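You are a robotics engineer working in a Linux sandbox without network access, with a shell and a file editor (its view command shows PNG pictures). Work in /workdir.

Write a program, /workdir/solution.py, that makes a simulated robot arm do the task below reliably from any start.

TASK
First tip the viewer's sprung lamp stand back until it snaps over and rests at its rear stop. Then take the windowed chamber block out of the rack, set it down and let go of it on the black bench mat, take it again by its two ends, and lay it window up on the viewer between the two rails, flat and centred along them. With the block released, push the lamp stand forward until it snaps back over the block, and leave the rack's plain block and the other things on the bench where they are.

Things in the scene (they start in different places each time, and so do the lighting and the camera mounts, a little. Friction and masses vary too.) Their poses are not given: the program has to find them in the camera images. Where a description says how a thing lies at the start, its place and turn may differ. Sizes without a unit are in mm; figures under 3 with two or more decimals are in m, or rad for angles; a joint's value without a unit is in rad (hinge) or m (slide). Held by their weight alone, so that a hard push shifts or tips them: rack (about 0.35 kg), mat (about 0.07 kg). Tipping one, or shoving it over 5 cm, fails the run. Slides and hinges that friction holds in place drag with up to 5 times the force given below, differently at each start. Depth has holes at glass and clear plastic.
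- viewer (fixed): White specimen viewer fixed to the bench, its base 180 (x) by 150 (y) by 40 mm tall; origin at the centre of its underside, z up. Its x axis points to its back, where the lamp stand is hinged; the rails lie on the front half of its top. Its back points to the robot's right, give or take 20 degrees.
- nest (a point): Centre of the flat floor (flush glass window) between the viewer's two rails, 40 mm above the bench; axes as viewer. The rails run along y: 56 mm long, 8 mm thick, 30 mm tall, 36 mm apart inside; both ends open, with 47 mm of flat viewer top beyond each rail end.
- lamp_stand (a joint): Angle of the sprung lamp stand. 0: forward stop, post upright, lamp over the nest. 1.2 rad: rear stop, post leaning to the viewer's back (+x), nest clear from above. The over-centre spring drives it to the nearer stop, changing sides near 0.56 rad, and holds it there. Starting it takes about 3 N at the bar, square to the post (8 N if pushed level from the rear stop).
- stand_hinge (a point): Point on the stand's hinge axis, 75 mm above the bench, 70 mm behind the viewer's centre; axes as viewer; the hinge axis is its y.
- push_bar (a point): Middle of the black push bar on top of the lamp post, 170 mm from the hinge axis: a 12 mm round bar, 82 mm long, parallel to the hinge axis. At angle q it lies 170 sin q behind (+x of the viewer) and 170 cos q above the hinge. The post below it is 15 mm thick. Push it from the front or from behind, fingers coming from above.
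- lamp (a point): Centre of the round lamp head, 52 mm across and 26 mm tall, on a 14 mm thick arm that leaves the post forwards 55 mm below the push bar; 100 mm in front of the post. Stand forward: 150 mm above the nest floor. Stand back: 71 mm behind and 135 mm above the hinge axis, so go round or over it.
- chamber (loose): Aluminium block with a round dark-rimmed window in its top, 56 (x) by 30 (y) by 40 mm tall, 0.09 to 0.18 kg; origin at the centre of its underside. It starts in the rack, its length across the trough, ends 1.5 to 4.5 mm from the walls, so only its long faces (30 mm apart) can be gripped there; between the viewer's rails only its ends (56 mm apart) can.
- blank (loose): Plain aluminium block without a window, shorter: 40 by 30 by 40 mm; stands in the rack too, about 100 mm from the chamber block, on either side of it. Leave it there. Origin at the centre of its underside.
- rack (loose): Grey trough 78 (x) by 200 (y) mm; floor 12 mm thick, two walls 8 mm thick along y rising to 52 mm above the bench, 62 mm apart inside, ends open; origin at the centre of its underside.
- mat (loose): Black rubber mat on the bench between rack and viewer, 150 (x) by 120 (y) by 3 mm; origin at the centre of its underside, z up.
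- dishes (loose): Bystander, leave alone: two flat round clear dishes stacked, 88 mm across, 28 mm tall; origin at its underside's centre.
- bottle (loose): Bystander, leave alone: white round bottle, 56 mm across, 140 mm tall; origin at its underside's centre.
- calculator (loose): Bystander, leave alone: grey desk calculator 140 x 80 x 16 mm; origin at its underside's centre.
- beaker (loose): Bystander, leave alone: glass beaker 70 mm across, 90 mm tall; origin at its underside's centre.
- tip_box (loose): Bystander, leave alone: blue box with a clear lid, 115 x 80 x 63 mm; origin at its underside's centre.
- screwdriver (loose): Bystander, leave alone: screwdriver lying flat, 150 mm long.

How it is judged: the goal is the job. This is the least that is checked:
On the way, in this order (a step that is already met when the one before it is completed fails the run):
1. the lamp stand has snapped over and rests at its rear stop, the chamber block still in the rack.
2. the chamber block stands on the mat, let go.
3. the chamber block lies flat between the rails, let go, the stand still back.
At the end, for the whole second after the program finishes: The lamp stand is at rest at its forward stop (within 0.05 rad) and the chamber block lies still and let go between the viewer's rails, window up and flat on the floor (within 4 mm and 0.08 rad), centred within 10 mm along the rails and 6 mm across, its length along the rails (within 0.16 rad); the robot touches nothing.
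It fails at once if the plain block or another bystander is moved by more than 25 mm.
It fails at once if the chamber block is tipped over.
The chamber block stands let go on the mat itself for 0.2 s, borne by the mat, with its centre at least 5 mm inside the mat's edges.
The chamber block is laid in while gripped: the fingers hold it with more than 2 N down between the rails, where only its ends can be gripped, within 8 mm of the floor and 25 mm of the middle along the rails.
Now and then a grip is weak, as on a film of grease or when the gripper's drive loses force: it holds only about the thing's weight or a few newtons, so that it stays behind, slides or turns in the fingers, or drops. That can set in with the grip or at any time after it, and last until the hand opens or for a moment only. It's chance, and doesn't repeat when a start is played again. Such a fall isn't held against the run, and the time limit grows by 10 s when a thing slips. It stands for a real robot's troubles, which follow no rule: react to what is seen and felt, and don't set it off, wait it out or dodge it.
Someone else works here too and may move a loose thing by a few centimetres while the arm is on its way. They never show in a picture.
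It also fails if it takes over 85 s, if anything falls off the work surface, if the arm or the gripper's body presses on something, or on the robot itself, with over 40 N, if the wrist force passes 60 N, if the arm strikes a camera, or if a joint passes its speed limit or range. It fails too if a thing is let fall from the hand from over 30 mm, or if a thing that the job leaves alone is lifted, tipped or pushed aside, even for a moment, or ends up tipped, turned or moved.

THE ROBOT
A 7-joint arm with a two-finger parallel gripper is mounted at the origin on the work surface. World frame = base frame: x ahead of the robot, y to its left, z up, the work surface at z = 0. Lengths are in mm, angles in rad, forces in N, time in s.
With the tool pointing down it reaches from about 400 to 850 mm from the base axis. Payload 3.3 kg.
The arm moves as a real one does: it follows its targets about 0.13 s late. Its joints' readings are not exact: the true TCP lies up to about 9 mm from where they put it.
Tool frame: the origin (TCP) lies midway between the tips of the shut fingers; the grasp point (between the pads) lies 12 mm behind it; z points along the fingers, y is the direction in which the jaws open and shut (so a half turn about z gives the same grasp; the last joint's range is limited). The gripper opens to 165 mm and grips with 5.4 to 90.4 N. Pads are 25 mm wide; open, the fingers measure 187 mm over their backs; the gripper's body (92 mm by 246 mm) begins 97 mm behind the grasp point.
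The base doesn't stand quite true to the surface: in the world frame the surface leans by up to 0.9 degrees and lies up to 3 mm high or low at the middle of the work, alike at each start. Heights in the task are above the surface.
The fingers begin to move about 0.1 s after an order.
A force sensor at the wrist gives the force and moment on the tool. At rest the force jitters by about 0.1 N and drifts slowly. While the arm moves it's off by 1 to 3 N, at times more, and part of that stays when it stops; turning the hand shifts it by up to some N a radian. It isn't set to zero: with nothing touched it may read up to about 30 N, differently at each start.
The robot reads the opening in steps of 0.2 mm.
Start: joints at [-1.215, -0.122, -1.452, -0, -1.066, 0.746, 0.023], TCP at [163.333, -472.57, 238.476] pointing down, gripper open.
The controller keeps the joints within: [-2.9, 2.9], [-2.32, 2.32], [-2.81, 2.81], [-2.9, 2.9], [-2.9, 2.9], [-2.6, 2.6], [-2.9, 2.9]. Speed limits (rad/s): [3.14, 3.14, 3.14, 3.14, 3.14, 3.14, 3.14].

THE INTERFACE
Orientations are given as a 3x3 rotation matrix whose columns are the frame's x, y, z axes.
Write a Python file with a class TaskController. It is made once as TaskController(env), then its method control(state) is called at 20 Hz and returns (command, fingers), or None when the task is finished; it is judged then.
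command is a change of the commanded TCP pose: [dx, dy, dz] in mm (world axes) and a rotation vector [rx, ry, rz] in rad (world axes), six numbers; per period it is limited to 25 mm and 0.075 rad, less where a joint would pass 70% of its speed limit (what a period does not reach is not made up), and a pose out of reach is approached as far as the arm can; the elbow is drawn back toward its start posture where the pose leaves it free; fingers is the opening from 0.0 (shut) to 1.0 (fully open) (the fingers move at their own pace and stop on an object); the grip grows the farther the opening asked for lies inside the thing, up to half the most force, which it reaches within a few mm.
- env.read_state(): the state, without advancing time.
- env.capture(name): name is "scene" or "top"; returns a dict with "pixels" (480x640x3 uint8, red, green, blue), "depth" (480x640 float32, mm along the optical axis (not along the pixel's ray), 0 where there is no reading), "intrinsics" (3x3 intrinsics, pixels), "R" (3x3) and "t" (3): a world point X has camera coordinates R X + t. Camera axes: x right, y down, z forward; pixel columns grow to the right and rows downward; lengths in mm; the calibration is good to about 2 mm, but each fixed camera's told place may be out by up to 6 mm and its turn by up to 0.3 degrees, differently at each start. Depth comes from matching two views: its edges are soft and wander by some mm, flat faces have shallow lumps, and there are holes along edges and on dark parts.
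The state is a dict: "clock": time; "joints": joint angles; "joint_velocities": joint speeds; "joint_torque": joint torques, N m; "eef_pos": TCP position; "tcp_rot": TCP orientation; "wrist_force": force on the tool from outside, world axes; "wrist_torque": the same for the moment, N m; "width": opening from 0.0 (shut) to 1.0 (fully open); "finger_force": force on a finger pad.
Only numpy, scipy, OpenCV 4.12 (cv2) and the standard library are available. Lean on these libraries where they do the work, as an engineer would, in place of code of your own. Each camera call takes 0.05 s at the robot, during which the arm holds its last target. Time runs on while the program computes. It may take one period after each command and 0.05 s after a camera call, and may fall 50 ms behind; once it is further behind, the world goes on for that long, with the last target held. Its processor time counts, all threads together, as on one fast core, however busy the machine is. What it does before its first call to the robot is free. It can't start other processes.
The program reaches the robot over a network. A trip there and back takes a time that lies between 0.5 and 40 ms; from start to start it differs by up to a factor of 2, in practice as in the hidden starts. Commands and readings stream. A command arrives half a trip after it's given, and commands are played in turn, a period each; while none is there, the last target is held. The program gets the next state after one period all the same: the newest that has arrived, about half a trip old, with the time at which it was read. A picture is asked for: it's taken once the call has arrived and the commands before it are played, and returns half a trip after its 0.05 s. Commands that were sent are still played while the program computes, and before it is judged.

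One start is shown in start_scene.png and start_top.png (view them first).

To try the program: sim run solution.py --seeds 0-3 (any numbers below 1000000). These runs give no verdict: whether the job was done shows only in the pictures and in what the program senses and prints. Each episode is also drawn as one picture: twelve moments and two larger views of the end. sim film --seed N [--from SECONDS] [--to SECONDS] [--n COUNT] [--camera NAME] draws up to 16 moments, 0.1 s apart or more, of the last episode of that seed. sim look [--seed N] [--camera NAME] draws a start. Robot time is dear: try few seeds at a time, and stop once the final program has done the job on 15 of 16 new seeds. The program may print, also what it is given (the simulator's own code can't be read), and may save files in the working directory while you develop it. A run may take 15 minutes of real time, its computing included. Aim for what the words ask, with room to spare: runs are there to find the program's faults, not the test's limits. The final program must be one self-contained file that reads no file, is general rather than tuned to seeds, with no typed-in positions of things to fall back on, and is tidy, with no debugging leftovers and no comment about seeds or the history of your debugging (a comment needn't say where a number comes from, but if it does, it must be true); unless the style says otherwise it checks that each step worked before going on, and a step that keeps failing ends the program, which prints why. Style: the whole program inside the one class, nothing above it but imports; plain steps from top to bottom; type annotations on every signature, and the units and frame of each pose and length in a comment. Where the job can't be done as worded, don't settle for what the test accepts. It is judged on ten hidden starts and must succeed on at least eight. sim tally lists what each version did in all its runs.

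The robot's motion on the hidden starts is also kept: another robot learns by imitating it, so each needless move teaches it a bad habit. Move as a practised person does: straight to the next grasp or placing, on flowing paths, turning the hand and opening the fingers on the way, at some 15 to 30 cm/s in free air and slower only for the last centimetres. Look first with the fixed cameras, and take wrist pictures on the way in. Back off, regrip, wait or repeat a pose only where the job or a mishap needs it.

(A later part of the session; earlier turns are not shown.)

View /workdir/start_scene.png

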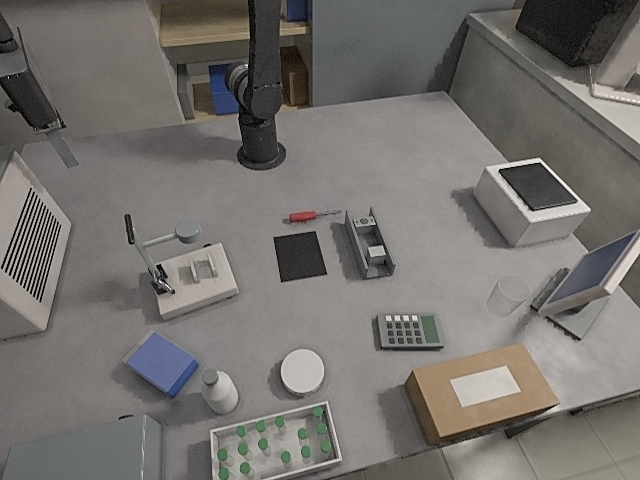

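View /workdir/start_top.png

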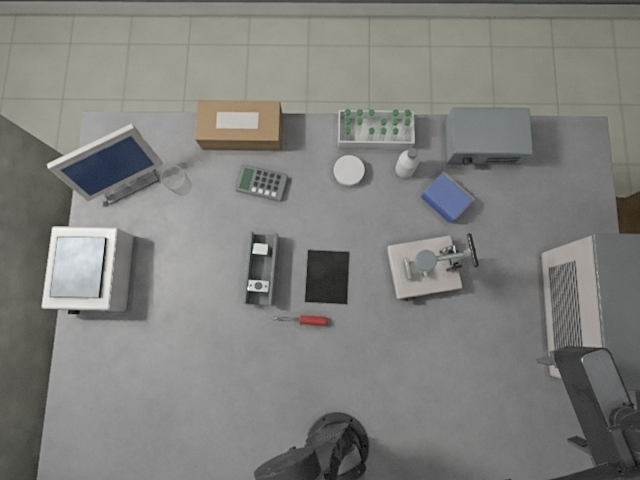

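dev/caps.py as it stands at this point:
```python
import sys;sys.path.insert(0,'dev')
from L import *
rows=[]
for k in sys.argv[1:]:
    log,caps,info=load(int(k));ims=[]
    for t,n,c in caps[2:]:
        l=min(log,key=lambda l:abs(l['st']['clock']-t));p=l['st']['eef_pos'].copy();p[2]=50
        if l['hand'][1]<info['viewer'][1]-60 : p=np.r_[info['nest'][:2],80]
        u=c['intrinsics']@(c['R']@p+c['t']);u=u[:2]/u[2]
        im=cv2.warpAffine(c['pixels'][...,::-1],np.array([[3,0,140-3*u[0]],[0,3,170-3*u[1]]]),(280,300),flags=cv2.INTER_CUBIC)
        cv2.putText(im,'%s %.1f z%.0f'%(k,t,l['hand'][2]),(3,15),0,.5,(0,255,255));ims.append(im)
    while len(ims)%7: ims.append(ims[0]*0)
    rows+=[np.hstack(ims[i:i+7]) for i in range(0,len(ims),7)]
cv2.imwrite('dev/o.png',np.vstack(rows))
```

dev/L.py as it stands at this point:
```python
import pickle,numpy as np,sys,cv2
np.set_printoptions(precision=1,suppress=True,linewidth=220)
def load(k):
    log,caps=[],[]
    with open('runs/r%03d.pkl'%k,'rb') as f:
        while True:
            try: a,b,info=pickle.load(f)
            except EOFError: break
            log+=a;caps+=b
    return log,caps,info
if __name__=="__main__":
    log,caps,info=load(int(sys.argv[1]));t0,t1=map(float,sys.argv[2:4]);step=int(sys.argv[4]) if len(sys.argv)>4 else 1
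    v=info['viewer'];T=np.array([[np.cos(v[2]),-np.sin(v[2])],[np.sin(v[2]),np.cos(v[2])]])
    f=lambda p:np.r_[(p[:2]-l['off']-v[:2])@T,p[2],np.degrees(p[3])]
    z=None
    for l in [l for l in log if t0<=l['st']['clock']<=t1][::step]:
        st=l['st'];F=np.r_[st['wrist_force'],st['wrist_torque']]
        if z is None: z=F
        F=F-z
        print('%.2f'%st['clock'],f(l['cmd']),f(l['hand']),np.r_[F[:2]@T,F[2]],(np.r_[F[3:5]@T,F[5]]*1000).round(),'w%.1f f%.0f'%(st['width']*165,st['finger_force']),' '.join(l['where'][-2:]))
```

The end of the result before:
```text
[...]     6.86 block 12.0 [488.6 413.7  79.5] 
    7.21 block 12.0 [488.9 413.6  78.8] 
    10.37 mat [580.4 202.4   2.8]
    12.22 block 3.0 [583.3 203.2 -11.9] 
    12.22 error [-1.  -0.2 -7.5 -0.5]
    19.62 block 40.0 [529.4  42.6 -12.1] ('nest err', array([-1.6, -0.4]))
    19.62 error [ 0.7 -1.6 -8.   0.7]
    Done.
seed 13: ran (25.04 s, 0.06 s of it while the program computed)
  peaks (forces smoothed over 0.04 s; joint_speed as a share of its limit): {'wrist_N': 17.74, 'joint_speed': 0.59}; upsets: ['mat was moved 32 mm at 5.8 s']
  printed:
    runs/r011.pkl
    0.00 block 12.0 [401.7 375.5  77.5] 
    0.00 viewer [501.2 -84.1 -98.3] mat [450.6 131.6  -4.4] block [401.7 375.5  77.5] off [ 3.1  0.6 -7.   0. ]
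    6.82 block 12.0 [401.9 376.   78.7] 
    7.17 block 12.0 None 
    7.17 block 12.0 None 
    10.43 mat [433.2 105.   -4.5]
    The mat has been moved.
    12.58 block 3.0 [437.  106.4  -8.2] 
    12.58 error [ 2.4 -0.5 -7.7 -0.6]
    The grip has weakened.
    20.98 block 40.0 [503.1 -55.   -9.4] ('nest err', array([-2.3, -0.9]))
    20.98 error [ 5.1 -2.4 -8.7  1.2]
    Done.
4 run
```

```bash
cd /workdir; python3 dev/caps.py 12 10 11; python3 dev/L.py 12 8.6 10.6 | cut -c1-150;  python3 dev/L.py 11 14.8 16.6 | cut -c1-150
```

View /workdir/dev/o.png

```text
8.64 [-458.6 -172.5   28.   -10.5] [-458.2 -172.1   28.9  -10.8] [0. 0. 0.] [0. 0. 0.] w67.9 f0 _grip:174 _wait:531
8.69 [-458.6 -172.5   28.   -10.5] [-458.3 -172.2   28.4  -10.8] [ 0.  -0.   0.2] [-6. -5.  3.] w67.9 f0 _grip:174 _wait:531
8.74 [-458.6 -172.5   28.   -10.5] [-458.4 -172.3   28.2  -10.8] [ 0.1 -0.1  0.2] [-16.   0.   1.] w62.2 f0 _grip:174 _wait:531
8.79 [-458.6 -172.5   28.   -10.5] [-458.5 -172.3   28.1  -10.8] [ 0.2 -0.1  0.3] [-16.  -5.  -0.] w51.6 f0 _grip:174 _wait:531
8.84 [-458.6 -172.5   28.   -10.5] [-458.6 -172.3   28.1  -10.7] [ 1.1 -0.7  3.8] [ 780. -144.  -13.] w39.3 f3 _grip:174 _wait:531
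8.89 [-458.6 -172.5   28.   -10.5] [-459.4 -171.8   28.2  -10.7] [0.1 0.6 3.5] [ 360. -208.   -4.] w29.8 f45 _grip:175 _wait:531
8.94 [-458.6 -172.5   29.3  -10.5] [-459.4 -172.    28.2  -10.7] [0.1 0.4 1. ] [44. 22. 12.] w29.8 f45 _carry:314 _follow:556
8.99 [-458.6 -172.5   31.8  -10.5] [-459.4 -172.    28.2  -10.7] [0.2 0.2 1.1] [-10.  41.   7.] w29.8 f45 _carry:314 _follow:556
9.04 [-458.6 -172.5   35.5  -10.5] [-459.4 -172.    28.2  -10.7] [0.3 0.1 1.3] [-12.  47.   0.] w29.8 f45 _carry:314 _follow:556
9.09 [-458.6 -172.5   40.5  -10.5] [-459.4 -172.    28.2  -10.7] [0.3 0.3 1.1] [99. 17.  1.] w29.8 f34 _carry:314 _follow:556
9.14 [-459.  -172.2   28.5  -10.6] [-459.  -172.2   28.5  -10.7] [-0.6  1.2 -1.6] [182. 126.  -2.] w29.8 f7 _carry:320 _follow:556
9.19 [-459.1 -172.1   28.4  -10.6] [-457.6 -172.8   30.5  -10.8] [1.  1.1 0.3] [187. -30.   3.] w29.8 f4 _carry:322 _follow:556
9.24 [-459.2 -172.1   28.4  -10.6] [-457.4 -172.9   31.8  -10.8] [0.5 0.8 3.1] [170. -35. -20.] w29.8 f4 _carry:322 _follow:556
9.29 [-459.3 -172.1   28.3  -10.6] [-457.7 -172.9   31.2  -10.8] [-0.   0.5  0.1] [ 67. -16. -10.] w29.8 f4 _carry:322 _follow:556
9.34 [-459.3 -172.    28.3  -10.7] [-457.9 -172.9   30.9  -10.8] [ 0.4 -0.2  0.5] [-97. -94.   9.] w30.1 f4 _carry:322 _follow:556
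9.39 [-459.4 -172.    28.2  -10.7] [-458.5 -172.8   30.6  -10.8] [ 0.2 -0.7  0.5] [-206.  -80.    9.] w30.1 f4 _let_go:408 _wait:531
9.44 [-459.4 -172.    28.2  -10.7] [-459.  -172.9   30.3  -10.8] [ 0.3 -0.6  0.8] [-180.  -79.    6.] w30.1 f4 _let_go:408 _wait:531
9.49 [-459.4 -172.    28.2  -10.7] [-459.6 -173.    30.1  -10.8] [ 0.3 -0.3  0.3] [-128.  -69.    5.] w30.1 f4 _let_go:408 _wait:531
9.54 [-459.4 -172.    28.1  -10.7] [-460.3 -173.    29.9  -10.8] [-0.   0.1  0. ] [20. 22.  5.] w35.7 f0 _grip_again:302 _follow:556
9.59 [-459.4 -172.    28.1  -10.7] [-460.6 -173.1   29.6  -10.8] [0.1 0.  0.4] [ 3. 23. -1.] w41.2 f0 _grip_again:302 _follow:556
9.64 [-459.4 -172.    28.1  -10.7] [-460.6 -173.3   29.3  -10.8] [0.  0.2 0.4] [-12.   0.   0.] w43.1 f0 _grip_again:302 _follow:556
9.69 [-459.4 -172.    28.1  -10.7] [-460.5 -173.3   29.   -10.8] [ 0.1 -0.   0.4] [-11.  -3.  -5.] w43.5 f0 _grip_again:302 _follow:556
9.74 [-459.4 -172.    28.   -10.7] [-460.3 -173.3   28.8  -10.8] [-0.1 -0.   0.5] [-14.  -1.   6.] w43.8 f0 _grip:174 _wait:531
9.79 [-459.4 -172.    28.   -10.7] [-460.3 -173.3   28.6  -10.8] [0.1 0.  0.6] [-8.  1. -0.] w44.0 f0 _grip:174 _wait:531
9.84 [-459.4 -172.    28.   -10.7] [-460.1 -173.2   28.4  -10.8] [ 0.1 -0.1  0.4] [-7.  9.  0.] w44.0 f0 _grip:174 _wait:531
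9.89 [-459.4 -172.    28.   -10.7] [-460.  -173.    28.3  -10.8] [ 0.2 -0.3  0.6] [-7.  6.  9.] w38.3 f0 _grip:174 _wait:531
9.94 [-459.4 -172.    28.   -10.7] [-459.9 -172.9   28.2  -10.8] [ 0.2 -1.   1.5] [-215.   36.    3.] w29.8 f45 _grip:175 _wait:531
9.99 [-459.4 -172.    29.3  -10.7] [-459.9 -172.8   28.2  -10.8] [ 0.2 -0.4  1.1] [-27. -32.  15.] w29.8 f45 _carry:314 _follow:556
10.04 [-459.4 -172.    31.8  -10.7] [-459.9 -172.8   28.2  -10.8] [-0.1 -0.8  1.1] [-172.   43.   20.] w29.8 f45 _carry:314 _follow:556
10.09 [-459.4 -172.    35.5  -10.7] [-459.9 -172.8   28.2  -10.8] [ 0.3 -0.1  1.3] [ 15. -49.  11.] w29.8 f45 _carry:314 _follow:556
10.14 [-459.4 -172.    40.5  -10.7] [-459.9 -172.8   28.2  -10.8] [-0.3 -0.5  0.9] [-126.  107.   11.] w29.8 f45 _carry:314 _follow:556
10.19 [-459.4 -172.    46.8  -10.7] [-459.8 -172.9   28.3  -10.8] [-0.2  0.  -2.6] [-5. 34.  9.] w29.8 f45 _carry:314 _follow:556
10.24 [-459.4 -172.    54.3  -10.7] [-459.1 -173.1   30.1  -10.9] [-0.5  0.4 -3.3] [ 2. 26. -1.] w29.8 f45 _carry:314 _follow:556
10.29 [-459.4 -172.    61.8  -10.7] [-457.9 -173.5   34.2  -10.9] [ 0.2  0.5 -3.1] [ 5. 17.  4.] w29.8 f45 _carry:314 _follow:556
10.34 [-459.4 -172.    69.4  -10.7] [-457.3 -173.5   40.3  -10.7] [ 0.1  0.2 -3.1] [  4.  14. 152.] w29.8 f45 _carry:314 _follow:556
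10.39 [-458.  -171.    76.8  -10.1] [-457.5 -173.2   47.9  -10.9] [ 0.9 -0.1 -2.2] [-28. -67. -40.] w29.8 f45 _glide:569 _follow:556
10.44 [-454.8 -169.    83.4   -8.8] [-458.  -172.6   56.1  -10.9] [-0.4 -0.3 -1.2] [-1.  5. 14.] w29.8 f45 _glide:569 _follow:556
10.49 [-449.9 -165.8   89.    -6.8] [-458.5 -171.9   64.5  -10.7] [-0.5  0.4 -1.5] [  2.  20. -16.] w29.8 f45 _glide:569 _follow:556
10.54 [-443.2 -161.4   93.6   -4.3] [-458.4 -170.6   72.4  -10.1] [-0.8  0.  -1.6] [-107.   72.   -9.] w29.8 f45 _glide:569 _follow:556
10.59 [-434.7 -155.9   97.    -1. ] [-457.1 -168.2   79.7   -8.9] [-1.7  0.1 -0.7] [-36. 204.  -3.] w29.8 f45 _glide:569 _follow:556
14.83 [-179.2  -90.9   19.   171.8] [-179.3  -90.9   19.1  171.6] [0. 0. 0.] [0. 0. 0.] w77.6 f0 _grip:174 _wait:531
14.88 [-179.2  -90.9   19.   171.8] [-179.3  -90.8   19.1  171.6] [-0.  -0.1  0. ] [-11.   6.   8.] w65.3 f0 _grip:174 _wait:531
14.93 [-179.2  -90.9   19.   171.8] [-179.4  -90.7   19.1  171.6] [-0.7 -0.1 -0.8] [-63.  53.   9.] w55.9 f45 _grip:175 _wait:531
14.98 [-179.2  -90.9   20.2  171.8] [-179.4  -90.6   19.1  171.6] [-0.2  0.1  0.2] [-18.  13.  12.] w55.9 f45 _carry:314 _follow:556
15.03 [-179.2  -90.9   22.7  171.8] [-179.4  -90.6   19.1  171.6] [-0.2  0.1  0.5] [-5. 18.  8.] w55.9 f45 _carry:314 _follow:556
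15.08 [-179.2  -90.9   26.4  171.8] [-179.4  -90.6   19.1  171.6] [-0.2 -0.   0.4] [ 1.  7. -1.] w55.9 f45 _carry:314 _follow:556
15.13 [-179.3  -90.9   19.1  171.7] [-179.3  -90.9   19.1  171.5] [-0.2  0.5 -0.1] [ 80. -63.   6.] w55.9 f19 _carry:320 _follow:556
15.18 [-179.3  -90.8   19.1  171.7] [-179.2  -91.2   19.8  171.5] [-0.4  0.2 -1. ] [36.  4.  7.] w55.9 f8 _carry:322 _follow:556
15.23 [-179.3  -90.8   19.1  171.7] [-179.   -91.6   20.1  171.5] [-0.4  0.7 -0.2] [ 52. -23.   1.] w55.9 f7 _carry:322 _follow:556
15.28 [-179.4  -90.7   19.1  171.6] [-179.   -91.7   20.1  171.5] [-0.4  0.3  0.3] [  6. -25.  -3.] w55.9 f7 _carry:322 _follow:556
15.33 [-179.4  -90.7   19.1  171.6] [-179.   -91.7   20.1  171.5] [-0.4 -0.1  0.1] [-134.  -32.   -0.] w55.9 f7 _carry:322 _follow:556
15.38 [-179.4  -90.6   19.1  171.6] [-179.1  -91.6   20.   171.5] [-0.4 -0.5  0.2] [-233.  -42.   -1.] w55.9 f7 _let_go:408 _wait:531
15.43 [-179.4  -90.6   19.1  171.6] [-179.1  -91.5   20.   171.5] [-0.3 -0.7  0.3] [-274.  -79.   13.] w55.9 f7 _let_go:408 _wait:531
15.48 [-179.4  -90.6   19.1  171.6] [-179.2  -91.4   19.9  171.5] [-0.4 -0.7  0.5] [-283.  -69.   13.] w55.9 f7 _let_go:408 _wait:531
15.53 [-179.4  -90.6   19.1  171.6] [-179.6  -90.5   19.9  171.4] [-0.6  0.4 -0.3] [23.  9.  7.] w61.5 f0 _grip_again:302 _follow:556
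15.58 [-179.4  -90.6   19.1  171.6] [-179.8  -90.1   19.9  171.4] [-0.3  0.2 -0.3] [  3. -10.   6.] w67.0 f0 _grip_again:302 _follow:556
15.63 [-179.4  -90.6   19.1  171.6] [-179.8  -90.1   19.8  171.4] [-0.1  0.  -0.5] [-20.  -9.   6.] w68.9 f0 _grip_again:302 _follow:556
15.68 [-179.4  -90.6   19.   171.6] [-179.8  -90.1   19.8  171.4] [-0.2 -0.1 -0.3] [-19.  -6.   9.] w69.6 f0 _grip_again:302 _follow:556
15.73 [-179.4  -90.6   19.   171.6] [-179.8  -90.1   19.7  171.4] [-0.2 -0.1 -0.2] [-22. -20.   7.] w69.8 f0 _grip:174 _wait:531
15.78 [-179.4  -90.6   19.   171.6] [-179.8  -90.1   19.6  171.4] [-0.2  0.2 -0.3] [-21. -13.   4.] w70.1 f0 _grip:174 _wait:531
15.83 [-179.4  -90.6   19.   171.6] [-179.7  -90.3   19.5  171.4] [-0.3  0.  -0.3] [-21. -11.  -6.] w70.1 f0 _grip:174 _wait:531
15.88 [-179.4  -90.6   19.   171.6] [-179.7  -90.3   19.4  171.4] [-0.3  0.1 -0.1] [-14. -15.   4.] w64.4 f0 _grip:174 _wait:531
15.93 [-179.4  -90.6   19.   171.6] [-179.6  -90.5   19.3  171.4] [-0.2 -0.9  0.7] [-303.   -1.   11.] w55.9 f45 _grip:175 _wait:531
15.98 [-179.4  -90.6   20.2  171.6] [-179.6  -90.4   19.3  171.4] [-0.1 -0.7  0.9] [-207.  -53.   10.] w55.9 f45 _carry:314 _follow:556
16.03 [-179.4  -90.6   22.7  171.6] [-179.6  -90.4   19.3  171.4] [-0.2 -0.6  1.5] [-229.  -26.   15.] w55.9 f45 _carry:314 _follow:556
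16.08 [-179.4  -90.6   26.4  171.6] [-179.6  -90.4   19.3  171.4] [-0.2 -0.6  1.2] [-191.  -35.    9.] w55.9 f45 _carry:314 _follow:556
16.13 [-179.4  -90.6   31.3  171.6] [-179.6  -90.4   19.3  171.3] [-0.5  0.3  0.3] [ 9. 42. -1.] w55.9 f45 _carry:314 _follow:556
16.18 [-179.4  -90.6   37.4  171.6] [-179.4  -90.8   19.8  171.3] [-0.6  0.5 -2.9] [33. 16.  1.] w55.9 f45 _carry:314 _follow:556
16.23 [-179.4  -90.6   44.7  171.6] [-178.8  -92.1   22.4  171.3] [ 0.   0.2 -3. ] [15. 17.  9.] w55.9 f45 _carry:314 _follow:556
16.28 [-179.   -90.5   52.9  171.6] [-178.2  -93.4   26.7  171.3] [ 0.5 -1.5 -3.2] [-127.  -64.   11.] w55.9 f45 _glide:569 _follow:556
16.33 [-177.8  -89.7   61.7  171.6] [-178.3  -93.    32.7  171.3] [-0.6  0.  -2.6] [-30. -11.  -5.] w55.9 f45 _glide:569 _follow:556
16.38 [-175.3  -88.2   70.9  171.6] [-178.4  -92.1   40.   171.3] [-0.6 -0.1 -1.7] [-16.  -1.  -2.] w55.9 f45 _glide:569 _follow:556
16.43 [-171.3  -85.9   80.   171.6] [-178.4  -91.3   48.3  171.4] [-0.5 -0.  -1.6] [-20. -16.   5.] w55.9 f45 _glide:569 _follow:556
16.48 [-165.8  -82.5   88.9  171.6] [-178.2  -90.4   57.3  171.5] [-4.4 -1.7 -2. ] [-186.  365.   15.] w55.9 f45 _glide:569 _follow:556
16.53 [-158.5  -78.1   97.3  171.6] [-175.9  -88.6   66.5  171.5] [-1.7 -1.1 -1.3] [-65.  78.   5.] w55.9 f45 _glide:569 _follow:556
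16.58 [-149.9  -72.9  104.3  171.6] [-172.3  -86.1   75.8  171.5] [-0.8 -0.4 -1.1] [-73.  93.   0.] w55.9 f45 _glide:569 _follow:556
```

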